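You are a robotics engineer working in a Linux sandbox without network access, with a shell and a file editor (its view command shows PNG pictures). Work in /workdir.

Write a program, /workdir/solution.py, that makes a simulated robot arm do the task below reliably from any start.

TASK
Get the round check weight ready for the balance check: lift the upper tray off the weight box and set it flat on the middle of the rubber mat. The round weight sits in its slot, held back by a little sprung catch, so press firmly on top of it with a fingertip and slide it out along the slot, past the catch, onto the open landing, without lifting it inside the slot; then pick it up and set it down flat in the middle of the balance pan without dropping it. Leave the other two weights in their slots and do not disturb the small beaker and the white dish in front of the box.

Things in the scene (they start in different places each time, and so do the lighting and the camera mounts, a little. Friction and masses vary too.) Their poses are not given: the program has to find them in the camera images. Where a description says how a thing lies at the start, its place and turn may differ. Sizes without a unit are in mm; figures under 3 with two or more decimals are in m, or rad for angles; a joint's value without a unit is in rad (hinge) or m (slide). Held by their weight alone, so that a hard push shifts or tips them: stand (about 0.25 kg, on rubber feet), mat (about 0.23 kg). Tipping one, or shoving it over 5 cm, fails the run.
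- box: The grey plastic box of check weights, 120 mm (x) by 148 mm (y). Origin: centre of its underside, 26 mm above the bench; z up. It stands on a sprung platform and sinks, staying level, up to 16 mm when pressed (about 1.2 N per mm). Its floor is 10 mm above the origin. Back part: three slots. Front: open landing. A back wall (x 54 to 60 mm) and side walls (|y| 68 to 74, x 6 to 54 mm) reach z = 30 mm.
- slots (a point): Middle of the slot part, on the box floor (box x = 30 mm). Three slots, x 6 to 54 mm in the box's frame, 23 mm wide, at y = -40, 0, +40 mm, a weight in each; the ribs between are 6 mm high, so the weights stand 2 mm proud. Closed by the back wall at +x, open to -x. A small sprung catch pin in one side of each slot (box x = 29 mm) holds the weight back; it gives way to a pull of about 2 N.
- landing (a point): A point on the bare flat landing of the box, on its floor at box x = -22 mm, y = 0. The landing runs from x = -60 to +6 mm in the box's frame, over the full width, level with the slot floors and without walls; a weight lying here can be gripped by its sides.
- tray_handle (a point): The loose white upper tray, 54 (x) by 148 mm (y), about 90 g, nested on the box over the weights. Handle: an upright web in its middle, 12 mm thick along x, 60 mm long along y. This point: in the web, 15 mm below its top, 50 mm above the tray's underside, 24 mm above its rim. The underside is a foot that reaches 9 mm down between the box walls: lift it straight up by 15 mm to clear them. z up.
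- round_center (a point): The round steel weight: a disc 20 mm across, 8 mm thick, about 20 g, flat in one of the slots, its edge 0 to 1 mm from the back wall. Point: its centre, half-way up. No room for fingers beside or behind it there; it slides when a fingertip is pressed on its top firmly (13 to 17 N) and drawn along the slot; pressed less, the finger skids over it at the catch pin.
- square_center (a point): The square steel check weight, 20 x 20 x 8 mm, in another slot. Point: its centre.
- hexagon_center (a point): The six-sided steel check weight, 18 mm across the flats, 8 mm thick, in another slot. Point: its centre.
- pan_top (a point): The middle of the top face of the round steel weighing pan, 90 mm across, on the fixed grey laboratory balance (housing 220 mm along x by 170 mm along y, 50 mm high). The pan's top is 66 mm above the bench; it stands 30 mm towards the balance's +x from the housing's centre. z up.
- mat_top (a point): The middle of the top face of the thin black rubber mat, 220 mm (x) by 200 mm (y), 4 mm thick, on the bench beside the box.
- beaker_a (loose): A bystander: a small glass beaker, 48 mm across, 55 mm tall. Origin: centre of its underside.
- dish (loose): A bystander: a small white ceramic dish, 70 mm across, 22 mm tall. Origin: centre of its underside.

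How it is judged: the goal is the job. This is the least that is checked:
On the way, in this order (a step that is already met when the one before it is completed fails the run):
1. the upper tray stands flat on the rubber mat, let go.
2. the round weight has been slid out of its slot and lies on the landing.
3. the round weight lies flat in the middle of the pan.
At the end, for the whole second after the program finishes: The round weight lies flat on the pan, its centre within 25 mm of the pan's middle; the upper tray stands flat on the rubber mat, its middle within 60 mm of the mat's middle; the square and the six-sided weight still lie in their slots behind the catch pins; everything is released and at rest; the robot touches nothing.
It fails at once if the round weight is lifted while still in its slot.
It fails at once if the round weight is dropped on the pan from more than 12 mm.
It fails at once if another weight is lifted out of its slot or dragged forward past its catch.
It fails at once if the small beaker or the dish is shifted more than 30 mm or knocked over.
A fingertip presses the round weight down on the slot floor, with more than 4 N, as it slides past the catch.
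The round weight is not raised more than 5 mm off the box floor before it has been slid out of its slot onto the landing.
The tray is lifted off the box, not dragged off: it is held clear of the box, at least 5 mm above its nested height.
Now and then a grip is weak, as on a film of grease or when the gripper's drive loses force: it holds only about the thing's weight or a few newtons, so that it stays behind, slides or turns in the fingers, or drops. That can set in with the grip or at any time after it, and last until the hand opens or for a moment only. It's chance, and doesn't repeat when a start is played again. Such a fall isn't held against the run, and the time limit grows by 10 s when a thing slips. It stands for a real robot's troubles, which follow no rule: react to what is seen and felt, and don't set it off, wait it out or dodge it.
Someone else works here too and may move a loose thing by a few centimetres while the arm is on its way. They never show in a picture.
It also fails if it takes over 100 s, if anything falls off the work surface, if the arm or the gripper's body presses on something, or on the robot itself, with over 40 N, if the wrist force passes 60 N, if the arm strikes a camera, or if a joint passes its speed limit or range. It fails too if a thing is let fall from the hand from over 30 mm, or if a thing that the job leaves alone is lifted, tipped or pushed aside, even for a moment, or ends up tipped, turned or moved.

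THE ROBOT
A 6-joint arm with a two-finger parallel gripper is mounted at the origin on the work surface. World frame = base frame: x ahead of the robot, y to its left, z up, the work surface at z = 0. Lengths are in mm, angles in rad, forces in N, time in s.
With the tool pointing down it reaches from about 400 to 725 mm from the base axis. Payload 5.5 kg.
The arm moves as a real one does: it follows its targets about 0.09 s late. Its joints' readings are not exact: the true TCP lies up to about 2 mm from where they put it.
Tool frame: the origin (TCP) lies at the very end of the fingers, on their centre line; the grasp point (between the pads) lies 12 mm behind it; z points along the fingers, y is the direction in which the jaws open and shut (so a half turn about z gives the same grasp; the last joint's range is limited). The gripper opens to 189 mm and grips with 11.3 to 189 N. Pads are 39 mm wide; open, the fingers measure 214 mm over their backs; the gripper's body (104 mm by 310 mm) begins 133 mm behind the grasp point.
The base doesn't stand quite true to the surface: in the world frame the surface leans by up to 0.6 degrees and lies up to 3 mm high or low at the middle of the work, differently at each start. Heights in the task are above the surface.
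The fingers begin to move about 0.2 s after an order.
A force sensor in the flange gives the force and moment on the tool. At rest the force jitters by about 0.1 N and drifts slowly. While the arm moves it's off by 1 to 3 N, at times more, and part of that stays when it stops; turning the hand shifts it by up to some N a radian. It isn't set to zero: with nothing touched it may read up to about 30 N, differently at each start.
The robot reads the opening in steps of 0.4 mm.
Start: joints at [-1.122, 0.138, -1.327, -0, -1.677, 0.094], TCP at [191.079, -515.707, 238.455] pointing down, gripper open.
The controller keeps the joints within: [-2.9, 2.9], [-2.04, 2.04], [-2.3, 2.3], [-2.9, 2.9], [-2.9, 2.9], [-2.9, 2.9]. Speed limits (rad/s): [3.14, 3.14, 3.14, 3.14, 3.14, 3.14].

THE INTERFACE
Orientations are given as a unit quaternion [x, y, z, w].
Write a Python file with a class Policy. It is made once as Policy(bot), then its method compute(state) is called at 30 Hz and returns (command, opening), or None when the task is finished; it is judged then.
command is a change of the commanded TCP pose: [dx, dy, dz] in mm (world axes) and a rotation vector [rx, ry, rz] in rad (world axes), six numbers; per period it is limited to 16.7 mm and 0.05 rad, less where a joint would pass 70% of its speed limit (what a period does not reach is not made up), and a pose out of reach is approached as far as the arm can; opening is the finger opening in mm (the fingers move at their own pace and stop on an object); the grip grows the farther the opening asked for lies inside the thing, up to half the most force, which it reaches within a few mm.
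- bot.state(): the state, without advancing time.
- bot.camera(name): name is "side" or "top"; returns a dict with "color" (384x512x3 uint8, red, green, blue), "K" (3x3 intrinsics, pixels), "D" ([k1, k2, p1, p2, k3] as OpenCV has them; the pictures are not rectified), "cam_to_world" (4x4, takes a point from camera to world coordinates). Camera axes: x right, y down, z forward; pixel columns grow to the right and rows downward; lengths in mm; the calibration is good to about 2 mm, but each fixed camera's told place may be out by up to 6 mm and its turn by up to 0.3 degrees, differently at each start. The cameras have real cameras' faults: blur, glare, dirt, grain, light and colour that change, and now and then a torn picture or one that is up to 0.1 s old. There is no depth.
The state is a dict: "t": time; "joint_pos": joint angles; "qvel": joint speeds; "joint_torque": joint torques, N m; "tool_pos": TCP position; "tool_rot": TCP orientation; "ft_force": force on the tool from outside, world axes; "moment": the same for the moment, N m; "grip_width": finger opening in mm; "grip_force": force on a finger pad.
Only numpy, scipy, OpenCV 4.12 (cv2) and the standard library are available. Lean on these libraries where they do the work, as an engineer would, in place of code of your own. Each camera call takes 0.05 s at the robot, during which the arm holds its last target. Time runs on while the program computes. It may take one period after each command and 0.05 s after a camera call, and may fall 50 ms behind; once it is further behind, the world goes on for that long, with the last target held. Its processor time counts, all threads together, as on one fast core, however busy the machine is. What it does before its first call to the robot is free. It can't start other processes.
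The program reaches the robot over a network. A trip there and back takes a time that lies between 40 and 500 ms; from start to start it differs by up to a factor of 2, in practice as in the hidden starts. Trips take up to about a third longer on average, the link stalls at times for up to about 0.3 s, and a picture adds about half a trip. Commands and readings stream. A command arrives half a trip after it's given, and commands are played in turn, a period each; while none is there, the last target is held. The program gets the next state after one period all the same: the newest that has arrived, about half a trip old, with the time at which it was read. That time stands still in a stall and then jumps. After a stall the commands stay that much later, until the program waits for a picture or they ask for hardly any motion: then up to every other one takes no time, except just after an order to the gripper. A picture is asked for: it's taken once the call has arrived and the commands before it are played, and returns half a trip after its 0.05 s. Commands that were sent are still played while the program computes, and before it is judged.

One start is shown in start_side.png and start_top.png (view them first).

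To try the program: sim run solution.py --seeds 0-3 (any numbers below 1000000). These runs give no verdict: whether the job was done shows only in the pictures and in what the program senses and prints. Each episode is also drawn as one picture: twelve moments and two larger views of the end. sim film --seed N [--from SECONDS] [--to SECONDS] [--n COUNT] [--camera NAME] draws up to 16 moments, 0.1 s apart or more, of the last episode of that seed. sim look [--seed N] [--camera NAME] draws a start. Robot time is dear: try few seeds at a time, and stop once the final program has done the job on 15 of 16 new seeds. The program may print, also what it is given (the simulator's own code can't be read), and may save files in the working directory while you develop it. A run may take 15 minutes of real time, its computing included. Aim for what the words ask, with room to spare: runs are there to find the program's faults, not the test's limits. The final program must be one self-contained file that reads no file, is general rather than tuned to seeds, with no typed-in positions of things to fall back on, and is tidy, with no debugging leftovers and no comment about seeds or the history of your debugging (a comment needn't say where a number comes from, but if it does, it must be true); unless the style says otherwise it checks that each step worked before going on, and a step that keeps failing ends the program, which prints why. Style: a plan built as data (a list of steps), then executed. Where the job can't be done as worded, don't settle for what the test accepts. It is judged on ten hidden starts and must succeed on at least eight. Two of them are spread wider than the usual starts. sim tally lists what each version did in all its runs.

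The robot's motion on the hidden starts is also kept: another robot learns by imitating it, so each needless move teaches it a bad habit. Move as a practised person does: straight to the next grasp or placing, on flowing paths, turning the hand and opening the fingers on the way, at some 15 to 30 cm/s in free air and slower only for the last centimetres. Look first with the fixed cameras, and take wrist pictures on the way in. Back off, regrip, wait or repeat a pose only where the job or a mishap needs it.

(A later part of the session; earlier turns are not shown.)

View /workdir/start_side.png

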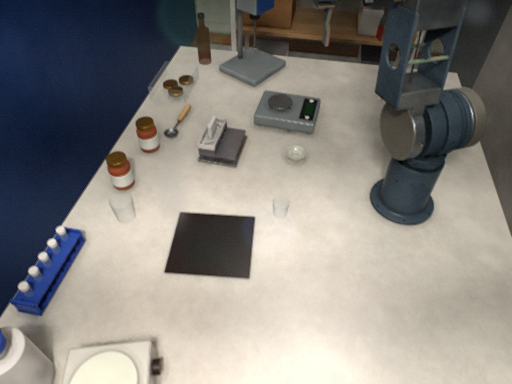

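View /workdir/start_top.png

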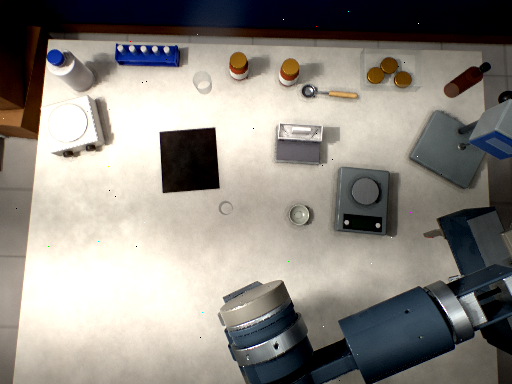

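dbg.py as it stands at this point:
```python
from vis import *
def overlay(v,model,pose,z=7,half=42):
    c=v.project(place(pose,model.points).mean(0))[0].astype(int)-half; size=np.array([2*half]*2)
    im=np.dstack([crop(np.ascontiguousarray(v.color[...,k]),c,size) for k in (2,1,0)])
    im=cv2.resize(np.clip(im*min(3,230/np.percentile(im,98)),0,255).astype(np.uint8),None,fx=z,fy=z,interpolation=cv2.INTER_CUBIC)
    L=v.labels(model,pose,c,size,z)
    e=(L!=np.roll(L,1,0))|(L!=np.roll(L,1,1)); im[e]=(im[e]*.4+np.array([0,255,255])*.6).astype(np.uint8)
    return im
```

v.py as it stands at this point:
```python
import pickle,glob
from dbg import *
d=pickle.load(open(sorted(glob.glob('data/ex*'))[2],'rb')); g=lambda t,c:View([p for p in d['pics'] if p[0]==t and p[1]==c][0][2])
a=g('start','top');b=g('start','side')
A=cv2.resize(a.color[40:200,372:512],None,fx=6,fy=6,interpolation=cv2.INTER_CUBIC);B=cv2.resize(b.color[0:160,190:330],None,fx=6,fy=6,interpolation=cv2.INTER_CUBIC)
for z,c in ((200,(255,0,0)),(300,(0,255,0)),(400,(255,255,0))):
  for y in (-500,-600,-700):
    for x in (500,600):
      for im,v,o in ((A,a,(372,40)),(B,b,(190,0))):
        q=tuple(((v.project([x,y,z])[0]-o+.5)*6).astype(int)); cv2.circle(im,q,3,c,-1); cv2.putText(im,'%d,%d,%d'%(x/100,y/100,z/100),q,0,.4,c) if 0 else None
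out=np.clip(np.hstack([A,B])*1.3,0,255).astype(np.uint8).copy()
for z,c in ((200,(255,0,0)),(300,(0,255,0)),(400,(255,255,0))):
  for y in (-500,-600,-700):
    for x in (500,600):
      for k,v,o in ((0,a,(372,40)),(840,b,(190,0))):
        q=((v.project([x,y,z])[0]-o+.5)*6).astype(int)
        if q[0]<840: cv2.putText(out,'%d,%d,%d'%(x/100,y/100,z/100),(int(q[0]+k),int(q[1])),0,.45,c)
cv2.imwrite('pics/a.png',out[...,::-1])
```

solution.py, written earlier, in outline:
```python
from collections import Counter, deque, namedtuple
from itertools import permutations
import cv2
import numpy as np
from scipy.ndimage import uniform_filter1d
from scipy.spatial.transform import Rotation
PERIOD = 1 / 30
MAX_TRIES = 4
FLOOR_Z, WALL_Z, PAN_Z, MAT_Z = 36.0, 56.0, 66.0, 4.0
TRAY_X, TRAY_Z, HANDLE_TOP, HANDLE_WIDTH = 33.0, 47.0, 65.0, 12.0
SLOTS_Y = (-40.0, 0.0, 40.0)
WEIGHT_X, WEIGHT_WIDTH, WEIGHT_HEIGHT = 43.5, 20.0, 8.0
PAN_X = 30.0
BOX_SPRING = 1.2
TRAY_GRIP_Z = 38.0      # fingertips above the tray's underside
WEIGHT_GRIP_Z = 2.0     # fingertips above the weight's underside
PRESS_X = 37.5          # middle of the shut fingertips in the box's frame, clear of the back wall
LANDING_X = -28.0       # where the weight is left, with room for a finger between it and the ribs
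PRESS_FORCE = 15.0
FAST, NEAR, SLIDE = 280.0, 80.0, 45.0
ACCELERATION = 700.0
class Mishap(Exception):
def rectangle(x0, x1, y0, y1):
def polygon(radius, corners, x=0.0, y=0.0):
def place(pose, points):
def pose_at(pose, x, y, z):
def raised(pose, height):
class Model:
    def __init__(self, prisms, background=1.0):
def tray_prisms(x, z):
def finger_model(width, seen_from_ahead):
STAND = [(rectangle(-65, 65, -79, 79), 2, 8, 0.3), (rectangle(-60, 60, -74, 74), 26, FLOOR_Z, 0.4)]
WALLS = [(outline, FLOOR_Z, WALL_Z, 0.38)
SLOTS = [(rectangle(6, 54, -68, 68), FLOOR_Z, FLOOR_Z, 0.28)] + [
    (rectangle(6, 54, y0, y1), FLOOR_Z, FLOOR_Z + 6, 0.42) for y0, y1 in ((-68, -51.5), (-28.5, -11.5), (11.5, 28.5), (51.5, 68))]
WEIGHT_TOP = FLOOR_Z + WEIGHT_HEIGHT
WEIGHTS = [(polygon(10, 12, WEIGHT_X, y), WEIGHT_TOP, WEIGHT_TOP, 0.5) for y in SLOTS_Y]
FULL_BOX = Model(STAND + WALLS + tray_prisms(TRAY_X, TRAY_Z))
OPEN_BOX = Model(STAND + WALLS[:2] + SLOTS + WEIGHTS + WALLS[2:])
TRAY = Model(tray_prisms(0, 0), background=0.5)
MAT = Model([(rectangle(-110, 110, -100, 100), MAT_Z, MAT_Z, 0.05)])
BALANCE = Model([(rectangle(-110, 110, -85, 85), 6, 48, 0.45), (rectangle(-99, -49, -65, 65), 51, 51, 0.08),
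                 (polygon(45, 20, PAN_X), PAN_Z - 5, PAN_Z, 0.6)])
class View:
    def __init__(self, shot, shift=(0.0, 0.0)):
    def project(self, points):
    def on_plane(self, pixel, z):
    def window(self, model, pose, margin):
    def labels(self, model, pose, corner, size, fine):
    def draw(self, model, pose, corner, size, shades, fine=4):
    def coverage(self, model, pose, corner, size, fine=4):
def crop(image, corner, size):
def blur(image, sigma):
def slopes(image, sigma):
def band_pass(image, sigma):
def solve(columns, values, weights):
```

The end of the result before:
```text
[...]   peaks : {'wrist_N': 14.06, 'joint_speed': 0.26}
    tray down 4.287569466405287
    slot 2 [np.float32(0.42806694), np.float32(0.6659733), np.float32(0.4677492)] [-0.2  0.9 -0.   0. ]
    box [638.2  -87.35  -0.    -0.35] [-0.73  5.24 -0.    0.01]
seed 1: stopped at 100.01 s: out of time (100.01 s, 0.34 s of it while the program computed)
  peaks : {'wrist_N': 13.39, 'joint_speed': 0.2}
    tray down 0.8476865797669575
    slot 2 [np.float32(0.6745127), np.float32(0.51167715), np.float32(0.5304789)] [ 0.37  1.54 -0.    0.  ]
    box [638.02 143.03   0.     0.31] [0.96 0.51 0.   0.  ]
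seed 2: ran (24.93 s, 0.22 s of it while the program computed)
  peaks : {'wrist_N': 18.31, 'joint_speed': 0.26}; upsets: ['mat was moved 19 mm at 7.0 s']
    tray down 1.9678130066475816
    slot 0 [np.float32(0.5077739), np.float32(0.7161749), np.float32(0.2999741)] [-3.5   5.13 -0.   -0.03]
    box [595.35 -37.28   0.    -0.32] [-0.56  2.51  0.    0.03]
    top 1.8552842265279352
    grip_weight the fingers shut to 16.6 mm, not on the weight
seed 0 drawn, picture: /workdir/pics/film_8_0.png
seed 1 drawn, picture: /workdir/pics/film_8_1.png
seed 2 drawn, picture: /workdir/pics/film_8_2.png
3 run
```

```bash
cd /workdir; python3 plot.py data/s000_0.pkl 0 22; cp pics/p.png pics/p0.png; python3 plot.py data/s002_0.pkl 8 23
```

View /workdir/pics/p0.png

View /workdir/pics/p.png

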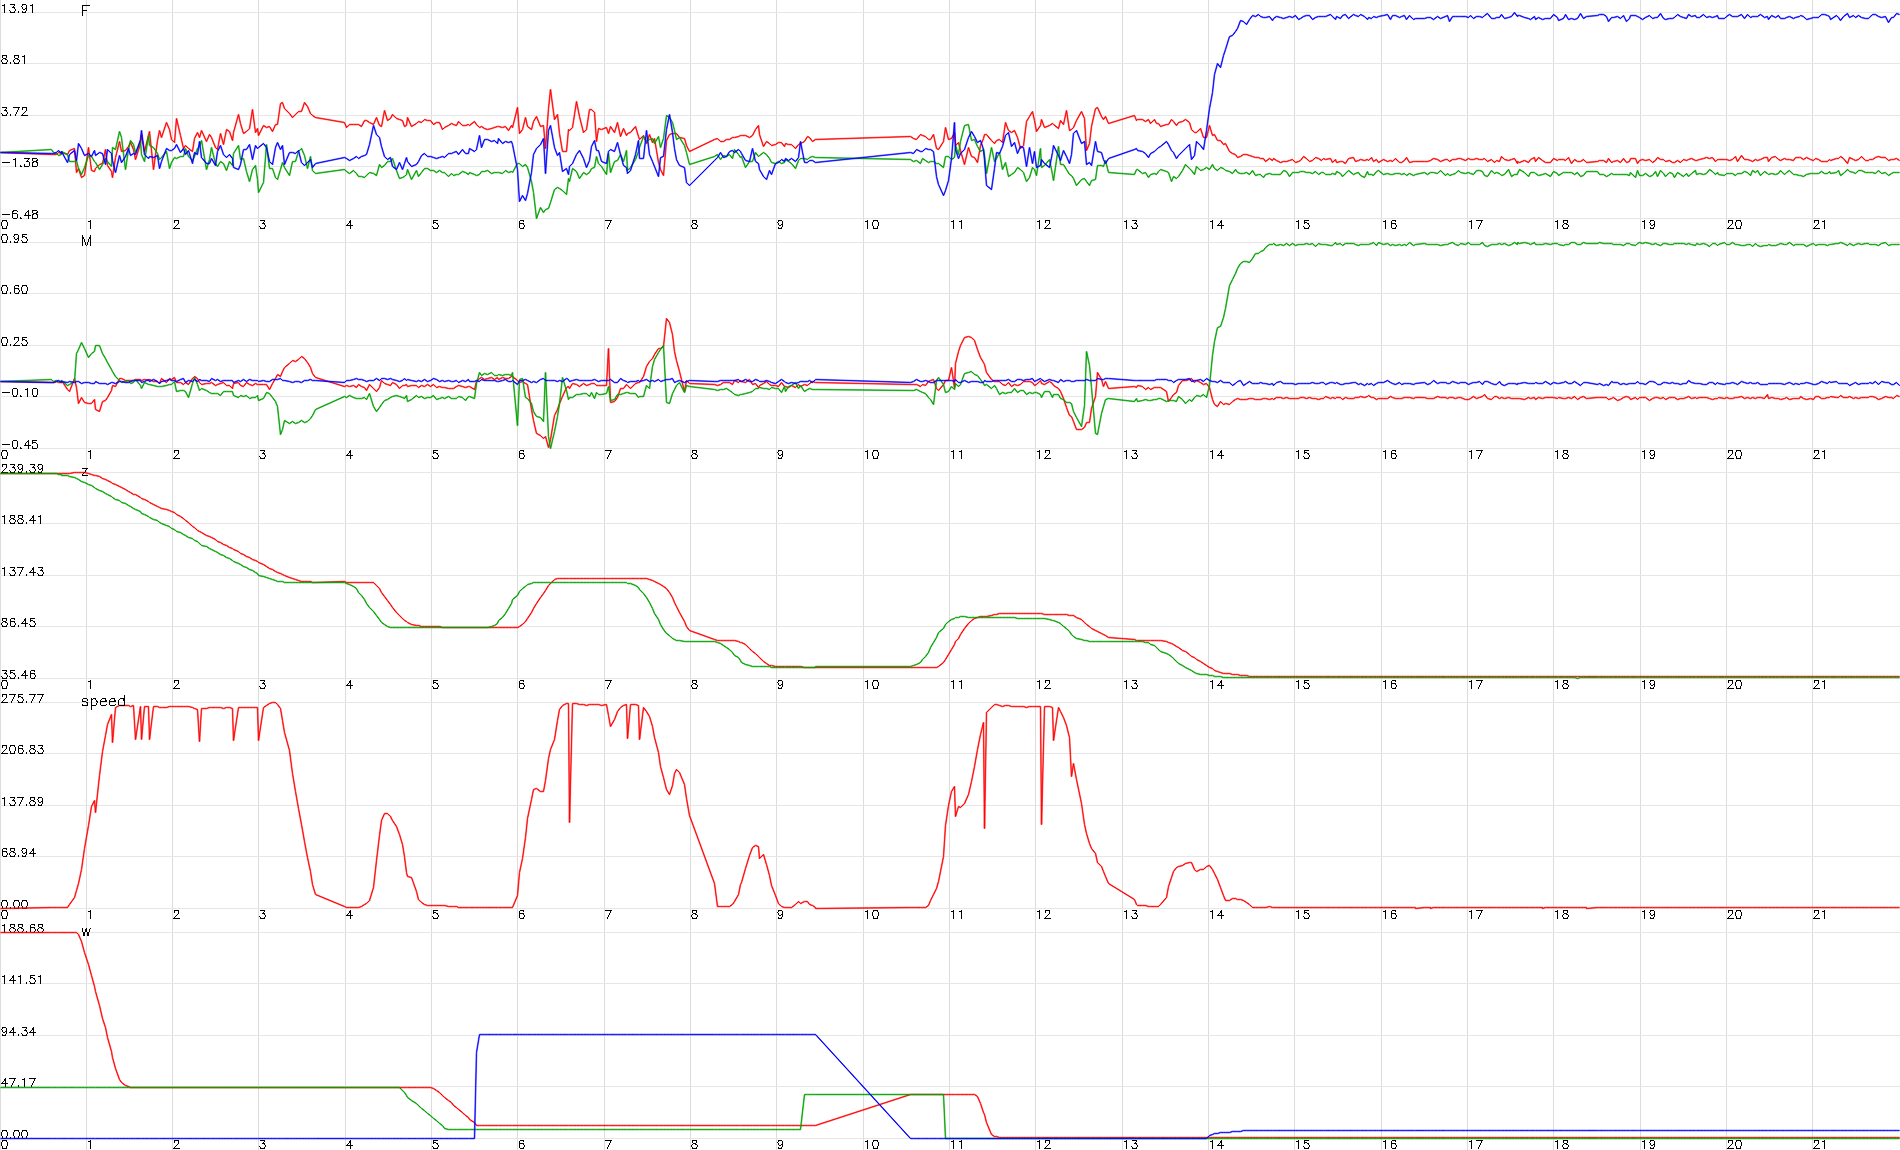

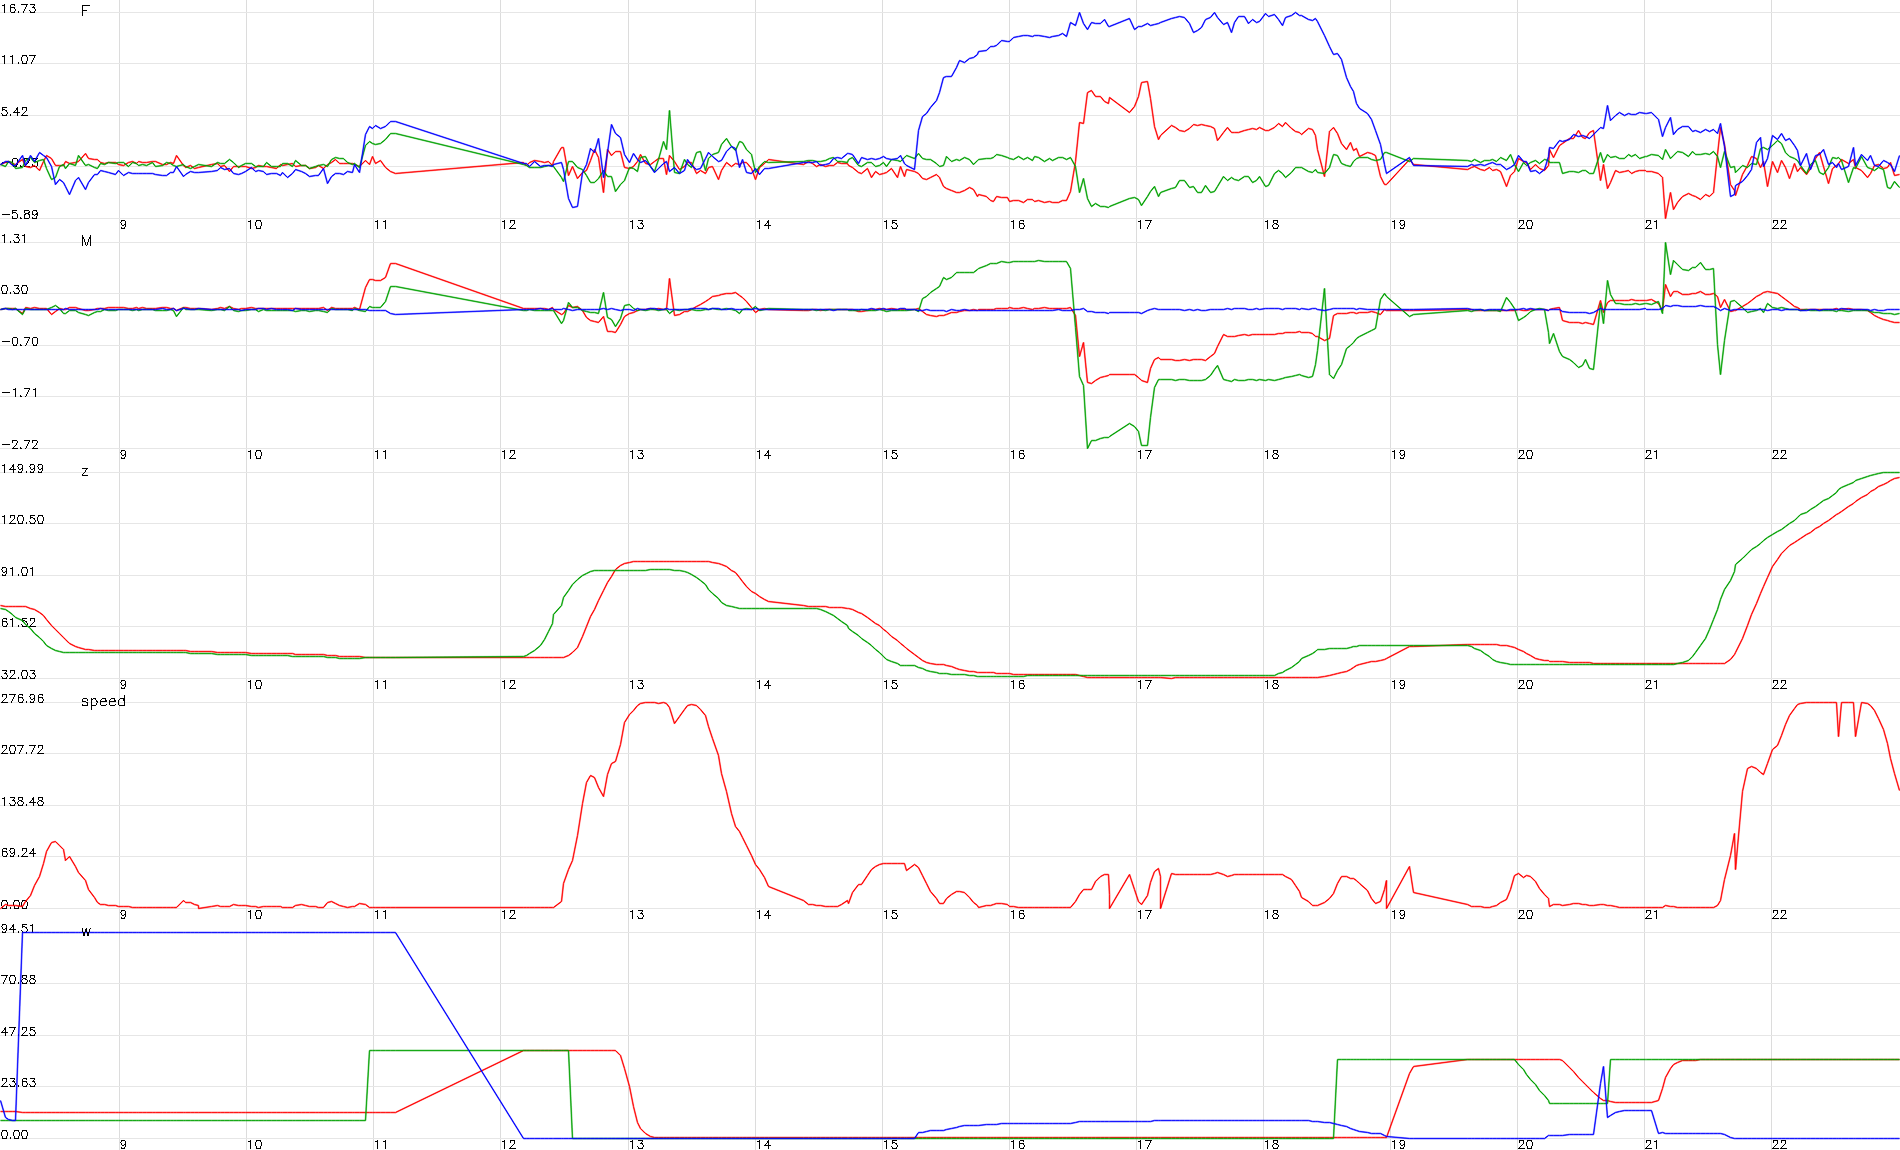

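```bash
cd /workdir; cat > dbg.py <<'E'
from solution import *
import pickle,glob
np.set_printoptions(precision=2,suppress=True,linewidth=170)
def load(f): return pickle.load(open(f,'rb'))
def pics(d,t,c): return [p for p in d['pics'] if p[0]==t and p[1]==c]
def hp(st): return Arm(st).pose
def zoom(v,pt,z=7,half=42):
    c=v.project(pt)[0].astype(int)-half; size=np.array([2*half]*2)
    im=np.dstack([crop(np.ascontiguousarray(v.color[...,k]),c,size) for k in (2,1,0)])
    return cv2.resize(np.clip(im*min(3,230/np.percentile(im,98)),0,255).astype(np.uint8),None,fx=z,fy=z,interpolation=cv2.INTER_CUBIC),c,size
def overlay(v,model,pose,z=7,half=42):
    im,c,size=zoom(v,place(pose,model.points).mean(0),z,half)
    L=v.labels(model,pose,c,size,z)
    e=(L!=np.roll(L,1,0))|(L!=np.roll(L,1,1)); im[e]=(im[e]*.4+np.array([0,255,255])*.6).astype(np.uint8)
    return im
def grid(ims,n,f='pics/a.png'):
    ims=list(ims)+[np.zeros_like(ims[0])]*(-len(ims)%n)
    cv2.imwrite(f,np.vstack([np.hstack(ims[i:i+n]) for i in range(0,len(ims),n)]))
E
cat > v.py <<'E'
from dbg import *
d=load('data/s002_0.pkl'); box=d['job']['box']; print(d['job'])
ims=[]
for p in d['pics'][2:]:
    if p[0]!='carry_tray': ims.append(zoom(View(p[2]),place(box,(0,0,40)),8,32)[0])
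grid(ims[3:],3)
R=np.array([[np.cos(box[3]),np.sin(box[3]),0],[-np.sin(box[3]),np.cos(box[3]),0],[0,0,1]])
for st,p,o in d['log']:
    if 15.1<st['t']<21: print(round(st['t'],2),R@(st['tool_pos']-box[:3]),p[2].round(2),R@st['ft_force'],R@st['moment'],round(st['grip_width'],1),round(st['grip_force'],2))
E
python3 v.py
```

View /workdir/pics/a.png

```text
{'shift': array([-1.69, -0.56]), 'mat': array([ 629.81, -337.14,   -0.  ,   -0.1 ]), 'balance': array([449.32, 258.28,   0.  ,  -0.05]), 'box': array([594.79, -34.78,   0.  ,  -0.29]), 'box_from_top': array([600.05, -42.85,   0.  ,  -0.29]), 'top_offset': array([-3.5 ,  5.13, -0.  , -0.03]), 'slot_y': -40.0, 'free': array([-0.4 , -2.14, -6.51]), 'top': np.float64(45.855284226527935)}
15.12 [ 37.58 -40.56  53.39] 40.18 [-1.23 -2.56 -6.04] [ 0.01 -0.12  0.04] 0.4 0.0
15.14 [ 37.57 -40.49  51.89] 39.47 [-0.06 -2.32 -5.72] [ 0.01 -0.11  0.05] 0.4 0.0
15.18 [ 37.55 -40.41  49.89] 39.14 [-1.18 -2.16 -6.6 ] [ 0.01 -0.1   0.05] 0.4 0.0
15.19 [ 37.55 -40.39  48.89] 39.01 [-0.55 -1.8  -6.83] [ 0.01 -0.11  0.04] 0.4 0.0
15.25 [ 37.54 -40.32  45.45] 39.0 [-0.62 -2.12 -7.33] [ 0.01 -0.1   0.03] 0.4 0.0
15.28 [ 37.51 -40.29  43.65] 38.17 [-0.99 -1.7  -3.04] [ 0.04 -0.12  0.02] 0.4 2.65
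15.32 [ 37.54 -40.27  42.21] 37.33 [-1.39 -2.41 -1.46] [-0.11  0.1   0.02] 0.4 2.56
15.35 [ 37.54 -40.26  41.11] 36.5 [-1.4  -2.51 -1.18] [-0.16  0.13  0.03] 0.4 3.02
15.38 [ 37.55 -40.25  40.36] 35.67 [-1.19 -2.48 -0.42] [-0.2   0.2   0.02] 0.4 3.28
15.43 [ 37.55 -40.24  39.85] 34.92 [-0.81 -2.72  0.24] [-0.24  0.26  0.02] 0.4 3.4
15.45 [ 37.55 -40.24  39.71] 34.49 [-1.06 -3.14  1.13] [-0.25  0.31  0.02] 0.4 3.42
15.48 [ 37.57 -40.23  39.51] 34.38 [-1.96 -3.29  2.77] [-0.29  0.48  0.01] 0.4 3.66
15.51 [ 37.6  -40.22  39.2 ] 34.41 [-2.49 -2.46  2.94] [-0.26  0.44  0.  ] 0.4 3.94
15.54 [ 37.66 -40.2   38.6 ] 34.3 [-2.53 -3.    2.94] [-0.23  0.49  0.03] 0.4 4.37
15.58 [ 37.7  -40.19  37.7 ] 34.1 [-2.85 -2.87  3.95] [-0.26  0.59  0.02] 0.4 4.95
15.61 [ 37.7  -40.18  37.13] 33.99 [-2.85 -2.99  4.71] [-0.24  0.6   0.01] 0.4 5.27
15.65 [ 37.7  -40.18  36.27] 33.75 [-2.66 -2.66  4.51] [-0.23  0.6   0.03] 0.4 5.68
15.68 [ 37.7  -40.18  35.8 ] 33.48 [-2.3  -2.73  4.9 ] [-0.22  0.6   0.02] 0.4 5.83
15.72 [ 37.7  -40.17  35.56] 33.26 [-2.35 -3.3   5.  ] [-0.21  0.61  0.01] 0.4 5.86
15.75 [ 37.71 -40.17  35.46] 33.11 [-3.22 -3.2   5.3 ] [-0.24  0.65  0.02] 0.4 5.89
15.76 [ 37.71 -40.17  35.44] 33.06 [-3.03 -2.95  5.64] [-0.23  0.67  0.02] 0.4 5.9
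15.82 [ 37.71 -40.17  35.27] 33.04 [-3.27 -2.87  5.83] [-0.25  0.74  0.01] 0.4 6.02
15.85 [ 37.71 -40.17  35.14] 33.06 [-3.64 -3.08  6.25] [-0.26  0.77  0.02] 0.4 6.12
15.88 [ 37.72 -40.16  35.01] 33.08 [-3.84 -3.01  6.27] [-0.25  0.78  0.02] 0.4 6.22
15.9 [ 37.72 -40.16  34.85] 33.07 [-3.38 -2.47  6.35] [-0.24  0.78  0.02] 0.4 6.32
15.94 [ 37.72 -40.16  34.59] 33.05 [-3.44 -2.62  6.85] [-0.24  0.81  0.02] 0.4 6.47
15.98 [ 37.72 -40.16  34.39] 33.03 [-3.37 -2.89  6.74] [-0.24  0.79  0.02] 0.4 6.54
16.0 [ 37.72 -40.16  34.34] 32.99 [-3.82 -3.1   6.74] [-0.23  0.8   0.01] 0.4 6.55
16.03 [ 37.72 -40.16  34.28] 33.0 [-3.64 -3.14  7.23] [-0.25  0.82  0.02] 0.4 6.56
16.07 [ 37.72 -40.16  34.26] 33.07 [-3.79 -2.87  7.36] [-0.25  0.81  0.01] 0.4 6.55
16.11 [ 37.72 -40.16  34.26] 33.14 [-3.85 -3.26  7.46] [-0.23  0.82  0.02] 0.4 6.56
16.14 [ 37.72 -40.16  34.26] 33.2 [-3.57 -2.88  7.44] [-0.25  0.81  0.01] 0.4 6.56
16.18 [ 37.72 -40.16  34.26] 33.23 [-3.58 -3.22  7.27] [-0.26  0.81  0.02] 0.4 6.55
16.2 [ 37.72 -40.16  34.26] 33.25 [-3.92 -2.85  7.46] [-0.25  0.82  0.01] 0.4 6.56
16.23 [ 37.72 -40.16  34.26] 33.25 [-3.67 -2.98  7.46] [-0.26  0.83  0.01] 0.4 6.55
16.27 [ 37.72 -40.16  34.26] 33.25 [-3.83 -3.48  7.33] [-0.24  0.81  0.02] 0.4 6.55
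16.32 [ 37.72 -40.16  34.26] 33.25 [-3.76 -3.1   7.24] [-0.26  0.8   0.01] 0.4 6.55
16.34 [ 37.72 -40.16  34.26] 33.25 [-3.81 -3.36  7.31] [-0.25  0.81  0.01] 0.4 6.55
16.38 [ 37.72 -40.16  34.26] 33.25 [-3.95 -3.    7.41] [-0.25  0.81  0.03] 0.4 6.55
16.42 [ 37.72 -40.16  34.26] 33.25 [-3.77 -2.99  7.66] [-0.24  0.81  0.01] 0.4 6.55
16.45 [ 37.72 -40.16  34.26] 33.25 [-3.72 -3.13  7.31] [-0.25  0.82  0.02] 0.4 6.55
16.48 [ 37.72 -40.16  34.25] 33.25 [-2.78 -2.65  8.83] [-0.19  0.69  0.01] 0.4 6.62
16.52 [ 37.61 -40.19  33.96] 33.25 [ 0.64 -2.64  8.48] [-0.01 -0.47  0.04] 0.4 6.97
16.55 [ 37.51 -40.15  33.38] 33.25 [ 5.59 -4.22  9.91] [-0.51 -1.62  0.03] 0.4 7.49
16.58 [ 37.   -40.11  32.7 ] 33.25 [ 5.08 -2.77  8.7 ] [-0.2  -1.7   0.05] 0.4 7.77
16.62 [ 36.28 -40.08  32.33] 33.25 [ 8.96 -3.92  8.04] [-0.59 -3.1  -0.01] 0.4 7.75
16.65 [ 35.45 -40.05  32.22] 33.25 [ 9.39 -4.62  8.91] [-0.66 -2.96  0.01] 0.4 7.76
16.68 [ 34.57 -40.04  32.21] 33.25 [ 8.71 -4.53  8.73] [-0.6  -2.95 -0.03] 0.4 7.75
16.72 [ 32.83 -40.04  32.22] 33.25 [ 8.75 -4.84  8.76] [-0.55 -2.89 -0.02] 0.4 7.74
16.75 [ 31.34 -40.04  32.23] 33.25 [ 8.25 -5.01  9.16] [-0.54 -2.86 -0.02] 0.4 7.74
16.78 [ 29.84 -40.04  32.24] 33.25 [ 8.09 -5.18  8.4 ] [-0.53 -2.86 -0.04] 0.4 7.74
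16.79 [ 29.47 -40.03  32.24] 33.25 [ 8.64 -4.82  8.44] [-0.51 -2.85 -0.03] 0.4 7.73
16.79 [ 29.47 -40.03  32.24] 33.25 [ 8.64 -4.82  8.44] [-0.51 -2.85 -0.03] 0.4 7.73
16.79 [ 29.47 -40.03  32.24] 33.25 [ 8.64 -4.82  8.44] [-0.51 -2.85 -0.03] 0.4 7.73
16.79 [ 29.47 -40.03  32.24] 33.25 [ 8.64 -4.82  8.44] [-0.51 -2.85 -0.03] 0.4 7.73
16.94 [ 22.8  -40.02  32.29] 33.25 [ 6.84 -4.52  9.32] [-0.57 -2.6  -0.03] 0.4 7.69
16.98 [ 21.76 -40.01  32.34] 33.25 [ 7.46 -4.2   8.12] [-0.57 -2.65 -0.03] 0.4 7.68
17.02 [ 21.46 -40.    32.34] 33.25 [ 8.57 -4.09  8.43] [-0.59 -2.76 -0.03] 0.4 7.7
17.04 [ 21.36 -40.01  32.31] 33.25 [10.22 -4.29  8.39] [-0.57 -3.04 -0.04] 0.4 7.73
17.08 [ 20.69 -40.02  32.24] 33.25 [10.07 -3.31  8.7 ] [-0.61 -3.05  0.01] 0.4 7.76
17.11 [ 19.82 -40.03  32.21] 33.25 [ 8.04 -3.33  8.53] [-0.5  -2.45  0.03] 0.4 7.79
17.14 [ 18.17 -40.1   32.14] 33.25 [ 4.99 -3.66  8.58] [-0.51 -1.84  0.05] 0.4 7.87
17.18 [ 16.39 -40.16  32.07] 33.25 [ 3.92 -5.1   8.73] [-0.52 -1.68  0.04] 0.4 7.9
17.19 [ 15.54 -40.18  32.04] 33.25 [ 4.19 -4.64  8.83] [-0.54 -1.68  0.04] 0.4 7.91
17.19 [ 15.54 -40.18  32.04] 33.25 [ 4.19 -4.64  8.83] [-0.54 -1.68  0.04] 0.4 7.91
17.27 [ 11.69 -40.19  32.03] 33.25 [ 5.17 -3.86  9.26] [-0.55 -1.7   0.03] 0.4 7.9
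17.31 [ 10.19 -40.18  32.04] 33.25 [ 4.89 -3.86  9.38] [-0.56 -1.7   0.03] 0.4 7.9
17.34 [  8.69 -40.17  32.05] 33.25 [ 4.39 -3.13  9.5 ] [-0.56 -1.69  0.03] 0.4 7.89
17.38 [  7.19 -40.16  32.06] 33.25 [ 4.31 -3.2   9.4 ] [-0.55 -1.69  0.03] 0.4 7.89
17.42 [  5.31 -40.16  32.07] 33.25 [ 4.83 -3.85  8.77] [-0.55 -1.72  0.03] 0.4 7.89
17.45 [  3.81 -40.16  32.08] 33.25 [ 5.18 -3.61  7.76] [-0.54 -1.7   0.02] 0.4 7.89
17.48 [  2.31 -40.15  32.08] 33.25 [ 5.31 -4.25  8.02] [-0.53 -1.71  0.03] 0.4 7.88
17.51 [  1.19 -40.15  32.09] 33.25 [ 5.39 -4.21  8.26] [-0.54 -1.7   0.02] 0.4 7.88
17.54 [ -0.31 -40.15  32.1 ] 33.25 [ 5.02 -3.55  9.22] [-0.56 -1.69  0.02] 0.4 7.88
17.58 [ -2.2  -40.15  32.1 ] 33.25 [ 5.15 -4.26  9.42] [-0.51 -1.6   0.03] 0.4 7.89
17.62 [ -3.75 -40.15  32.1 ] 33.25 [ 4.89 -4.27  9.97] [-0.48 -1.47  0.03] 0.4 7.9
17.64 [ -4.94 -40.16  32.09] 33.25 [ 3.46 -4.1   9.44] [-0.38 -1.35  0.04] 0.4 7.91
17.68 [ -6.83 -40.12  32.08] 33.25 [ 4.03 -2.81  8.6 ] [-0.07 -1.55  0.04] 0.4 7.89
17.72 [ -8.25 -40.07  32.11] 33.25 [ 4.63 -3.07  8.86] [-0.12 -1.58  0.06] 0.4 7.88
17.75 [ -9.72 -40.04  32.13] 33.25 [ 4.08 -2.92  7.77] [-0.11 -1.59  0.04] 0.4 7.88
17.77 [-10.84 -40.03  32.13] 33.25 [ 4.07 -3.13  8.83] [-0.11 -1.56  0.05] 0.4 7.87
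17.8 [-11.97 -40.03  32.14] 33.25 [ 4.12 -3.28  9.54] [-0.09 -1.56  0.05] 0.4 7.87
17.85 [-14.22 -40.01  32.15] 33.25 [ 4.27 -2.7   9.53] [-0.08 -1.56  0.05] 0.4 7.87
17.88 [-15.72 -40.01  32.16] 33.25 [ 4.31 -2.7   8.76] [-0.1  -1.56  0.04] 0.4 7.87
17.92 [-17.22 -40.    32.17] 33.25 [ 4.6  -3.37  9.15] [-0.08 -1.55  0.04] 0.4 7.86
17.94 [-18.35 -40.    32.17] 33.25 [ 4.48 -3.1   8.88] [-0.08 -1.56  0.06] 0.4 7.86
17.97 [-19.47 -40.    32.18] 33.25 [ 4.55 -2.66  9.01] [-0.08 -1.55  0.04] 0.4 7.86
18.02 [-21.72 -39.99  32.18] 33.25 [ 4.56 -3.83  9.79] [-0.07 -1.56  0.05] 0.4 7.85
18.04 [-22.85 -39.99  32.19] 33.37 [ 4.49 -3.65  9.47] [-0.07 -1.55  0.05] 0.4 7.85
18.08 [-24.72 -39.99  32.2 ] 33.68 [ 4.49 -2.28  9.7 ] [-0.06 -1.56  0.05] 0.4 7.85
18.12 [-26.22 -39.99  32.2 ] 34.32 [ 4.76 -1.86  9.2 ] [-0.06 -1.53  0.05] 0.4 7.85
18.15 [-27.71 -39.98  32.21] 35.29 [ 4.56 -2.36  8.57] [-0.07 -1.51  0.04] 0.4 7.84
18.18 [-28.77 -39.98  32.22] 36.6 [ 5.12 -2.59  9.43] [-0.06 -1.5   0.05] 0.4 7.83
18.22 [-30.37 -39.98  32.23] 38.13 [ 4.36 -2.2   9.62] [-0.05 -1.47  0.05] 0.4 7.83
18.25 [-31.4  -39.98  32.25] 39.79 [ 3.89 -1.8  10.01] [-0.06 -1.45  0.05] 0.4 7.82
18.28 [-32.15 -39.98  32.25] 41.45 [ 3.79 -1.84  9.65] [-0.05 -1.44  0.04] 0.4 7.82
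18.3 [-32.43 -39.97  32.26] 43.12 [ 3.53 -1.91  9.59] [-0.06 -1.45  0.05] 0.4 7.82
18.35 [-32.89 -39.97  32.26] 44.75 [ 4.29 -2.22  9.16] [-0.05 -1.49  0.05] 0.4 7.81
18.38 [-32.99 -39.97  32.29] 46.17 [ 4.2  -2.33  9.12] [-0.07 -1.49  0.05] 0.4 7.75
18.41 [-32.97 -39.96  32.38] 47.32 [ 3.55 -2.17  9.25] [-0.2  -1.27  0.05] 0.4 7.68
18.43 [-32.95 -39.96  32.44] 48.13 [ 2.1  -2.95  8.91] [-0.28 -1.02  0.04] 0.4 7.63
18.48 [-32.85 -39.93  32.82] 48.61 [-0.74 -3.9   7.4 ] [-0.69  0.13  0.02] 0.4 7.3
18.52 [-32.99 -39.97  33.24] 48.8 [ 3.81 -1.89  6.26] [-0.18 -1.46  0.03] 0.4 6.95
18.55 [-33.35 -40.05  33.79] 48.86 [ 3.92 -0.35  5.29] [ 0.27 -1.42  0.05] 0.4 6.59
18.58 [-34.24 -40.29  34.41] 48.89 [ 3.27 -0.63  5.4 ] [ 0.26 -1.26  0.06] 0.4 6.21
18.62 [-35.44 -40.62  35.07] 48.99 [ 2.42 -1.79  4.75] [ 0.23 -1.15  0.05] 0.4 5.82
18.65 [-36.55 -40.92  35.9 ] 49.19 [ 1.9  -2.14  2.84] [ 0.15 -0.84  0.05] 0.4 5.13
18.68 [-37.19 -41.09  37.06] 49.49 [ 2.71 -2.09  1.85] [ 0.14 -0.78  0.05] 0.4 4.34
18.71 [-37.46 -41.17  38.  ] 49.86 [ 1.61 -1.8   1.23] [ 0.13 -0.72  0.05] 0.4 3.79
18.73 [-37.64 -41.22  38.91] 50.23 [ 1.81 -1.47 -0.05] [ 0.1  -0.66  0.03] 0.4 3.31
18.76 [-37.77 -41.25  39.73] 50.53 [ 0.86 -1.57 -0.55] [ 0.09 -0.62  0.05] 0.4 2.91
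18.82 [-37.98 -41.31  41.09] 50.73 [ 1.31 -1.42 -1.11] [ 0.07 -0.54  0.04] 0.4 2.39
18.85 [-38.06 -41.33  41.48] 50.83 [ 1.31 -1.69 -1.78] [ 0.08 -0.51  0.03] 0.4 2.28
18.88 [-38.07 -41.33  41.69] 50.86 [ 1.07 -1.82 -2.96] [ 0.05 -0.47  0.04] 0.4 2.2
18.92 [-38.02 -41.31  41.98] 50.86 [-1.16 -2.39 -4.53] [-0.14  0.06  0.03] 0.4 1.84
18.95 [-37.73 -41.23  42.76] 50.86 [-2.17 -1.94 -6.76] [-0.1   0.21  0.04] 0.4 1.06
18.97 [-37.33 -41.12  43.37] 50.86 [-2.18 -1.91 -7.73] [-0.1   0.14  0.03] 0.4 0.55
18.97 [-37.33 -41.12  43.37] 50.86 [-2.18 -1.91 -7.73] [-0.1   0.14  0.03] 0.4 0.55
18.97 [-37.33 -41.12  43.37] 50.86 [-2.18 -1.91 -7.73] [-0.1   0.14  0.03] 0.4 0.55
18.97 [-37.33 -41.12  43.37] 50.86 [-2.18 -1.91 -7.73] [-0.1   0.14  0.03] 0.4 0.55
18.97 [-37.33 -41.12  43.37] 50.86 [-2.18 -1.91 -7.73] [-0.1   0.14  0.03] 0.4 0.55
19.15 [-29.63 -39.01  49.9 ] 50.86 [ 0.67 -2.11 -6.02] [ 0.02 -0.23  0.04] 29.7 0.0
19.18 [-29.1  -38.87  50.31] 50.75 [ 0.14 -1.95 -6.82] [ 0.01 -0.19  0.03] 32.9 0.0
19.61 [-28.03 -39.89  51.22] 50.44 [-0.36 -2.32 -6.95] [-0.   -0.12  0.05] 36.1 0.0
19.63 [-28.01 -39.94  51.23] 49.8 [-0.13 -2.33 -6.73] [ 0.01 -0.12  0.04] 36.1 0.0
19.66 [-28.   -39.99  51.23] 48.83 [-0.13 -2.1  -6.87] [-0.   -0.11  0.03] 36.1 0.0
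19.71 [-27.97 -40.06  51.24] 47.52 [-0.3  -2.56 -6.77] [-0.01 -0.11  0.04] 36.1 0.0
19.74 [-27.96 -40.09  51.25] 45.99 [-0.51 -2.38 -6.84] [-0.02 -0.12  0.02] 36.1 0.0
19.77 [-27.96 -40.12  51.23] 44.35 [-0.18 -2.2  -6.65] [-0.   -0.12  0.04] 36.1 0.0
19.8 [-27.98 -40.14  51.18] 42.87 [-0.44 -2.25 -6.48] [-0.01 -0.11  0.03] 36.1 0.0
19.83 [-28.03 -40.17  51.07] 41.64 [-0.34 -2.4  -6.74] [-0.02 -0.11  0.04] 36.1 0.0
19.87 [-28.11 -40.21  50.85] 40.75 [-0.69 -2.   -6.79] [-0.01 -0.14  0.03] 36.1 0.0
19.91 [-28.23 -40.25  50.39] 40.19 [-2.19 -2.84 -7.28] [-0.08  0.12  0.03] 36.1 0.0
19.94 [-27.59 -40.08  49.89] 39.94 [-1.23 -1.81 -7.04] [-0.05  0.04  0.03] 36.1 0.0
19.98 [-26.32 -39.74  49.29] 39.86 [-0.43 -2.81 -6.77] [-0.02 -0.08  0.03] 36.1 0.0
20.01 [-25.06 -39.4   48.47] 39.86 [ 1.17 -3.04 -5.71] [ 0.06 -0.3   0.04] 36.1 0.0
20.04 [-24.55 -39.26  47.19] 39.86 [ 0.57 -2.22 -6.35] [ 0.03 -0.26  0.05] 36.1 0.0
20.07 [-24.58 -39.27  46.11] 39.86 [ 0.49 -2.56 -6.42] [ 0.02 -0.2   0.04] 36.1 0.0
20.1 [-24.92 -39.36  44.73] 39.86 [-0.32 -2.55 -7.52] [ 0.01 -0.13  0.05] 36.1 0.0
20.14 [-25.48 -39.51  43.37] 39.86 [ 0.11 -2.14 -7.36] [ 0.   -0.08  0.04] 36.1 0.0
20.18 [-25.9  -39.63  42.62] 39.86 [-0.17 -2.53 -7.68] [-0.01 -0.08  0.04] 36.1 0.0
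20.21 [-26.25 -39.72  42.13] 39.86 [-0.54 -2.21 -7.32] [-0.01 -0.09  0.03] 36.1 0.0
20.24 [-26.5  -39.79  41.8 ] 39.86 [ 0.05 -2.19 -5.85] [ 0.12 -0.53  0.02] 36.1 1.18
20.25 [-26.51 -39.79  41.76] 39.86 [ 1.76 -1.86 -4.87] [ 0.19 -0.73  0.03] 36.1 1.08
20.28 [-26.49 -39.79  41.6 ] 39.86 [ 0.93 -2.19 -5.01] [ 0.15 -0.53  0.03] 36.1 1.18
20.32 [-26.52 -39.8   41.41] 39.86 [ 2.27 -1.76 -4.07] [ 0.27 -0.88  0.03] 36.1 1.26
20.35 [-26.54 -39.82  41.32] 39.86 [ 2.71 -2.81 -4.18] [ 0.05 -1.04 -0.01] 35.4 1.33
20.41 [-26.71 -39.86  41.1 ] 39.86 [ 3.24 -2.52 -3.97] [ 0.04 -1.09 -0.02] 32.6 1.49
20.44 [-26.85 -39.9   40.98] 39.86 [ 3.24 -2.44 -3.4 ] [ 0.04 -1.15 -0.02] 30.4 1.56
20.48 [-26.99 -39.94  40.86] 39.86 [ 4.1  -2.31 -3.65] [ 0.07 -1.25 -0.02] 28.0 1.62
20.51 [-27.11 -39.97  40.76] 39.86 [ 3.29 -2.39 -3.6 ] [ 0.05 -1.22 -0.02] 25.8 1.72
20.53 [-27.2  -39.99  40.7 ] 39.86 [ 3.15 -2.34 -3.65] [ 0.04 -1.09 -0.02] 24.4 1.7
20.57 [-27.29 -40.02  40.62] 39.86 [ 3.94 -2.55 -3.91] [ 0.07 -1.28 -0.04] 22.7 1.81
20.6 [-27.36 -40.04  40.56] 39.86 [ 4.16 -2.4  -3.44] [ 0.05 -1.31 -0.02] 20.9 1.83
20.65 [-27.54 -40.07  40.46] 39.86 [-1.73 -1.83 -2.62] [0.14 0.07 0.05] 18.1 24.94
20.68 [-27.61 -40.1   40.39] 39.86 [ 0.22 -2.37 -2.79] [ 0.03 -0.38  0.03] 17.3 32.79
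20.71 [-27.71 -40.12  40.34] 39.86 [-2.55 -2.31 -0.23] [-0.03  0.49  0.04] 17.0 9.26
20.73 [-27.77 -40.13  40.28] 39.86 [-1.85 -2.38 -1.88] [0.08 0.25 0.04] 16.6 10.2
20.77 [-27.81 -40.15  40.24] 39.86 [-0.58 -1.91 -1.34] [0.13 0.07 0.03] 16.3 11.8
20.8 [-27.82 -40.15  40.23] 39.86 [-0.69 -2.19 -1.06] [0.14 0.07 0.04] 16.3 12.38
20.84 [-27.82 -40.15  40.23] 39.86 [-0.6  -2.12 -1.31] [0.13 0.05 0.03] 16.3 12.66
20.88 [-27.82 -40.15  40.23] 39.86 [-0.63 -1.71 -1.17] [0.14 0.05 0.04] 16.3 12.74
20.89 [-27.83 -40.15  40.23] 39.86 [-0.88 -1.94 -1.2 ] [0.15 0.06 0.04] 16.3 12.76
20.93 [-27.83 -40.15  40.23] 39.86 [-0.73 -1.71 -1.23] [0.14 0.06 0.04] 16.3 12.78
20.96 [-27.82 -40.15  40.23] 39.86 [-0.53 -2.13 -1.05] [0.14 0.06 0.04] 16.3 12.8
```

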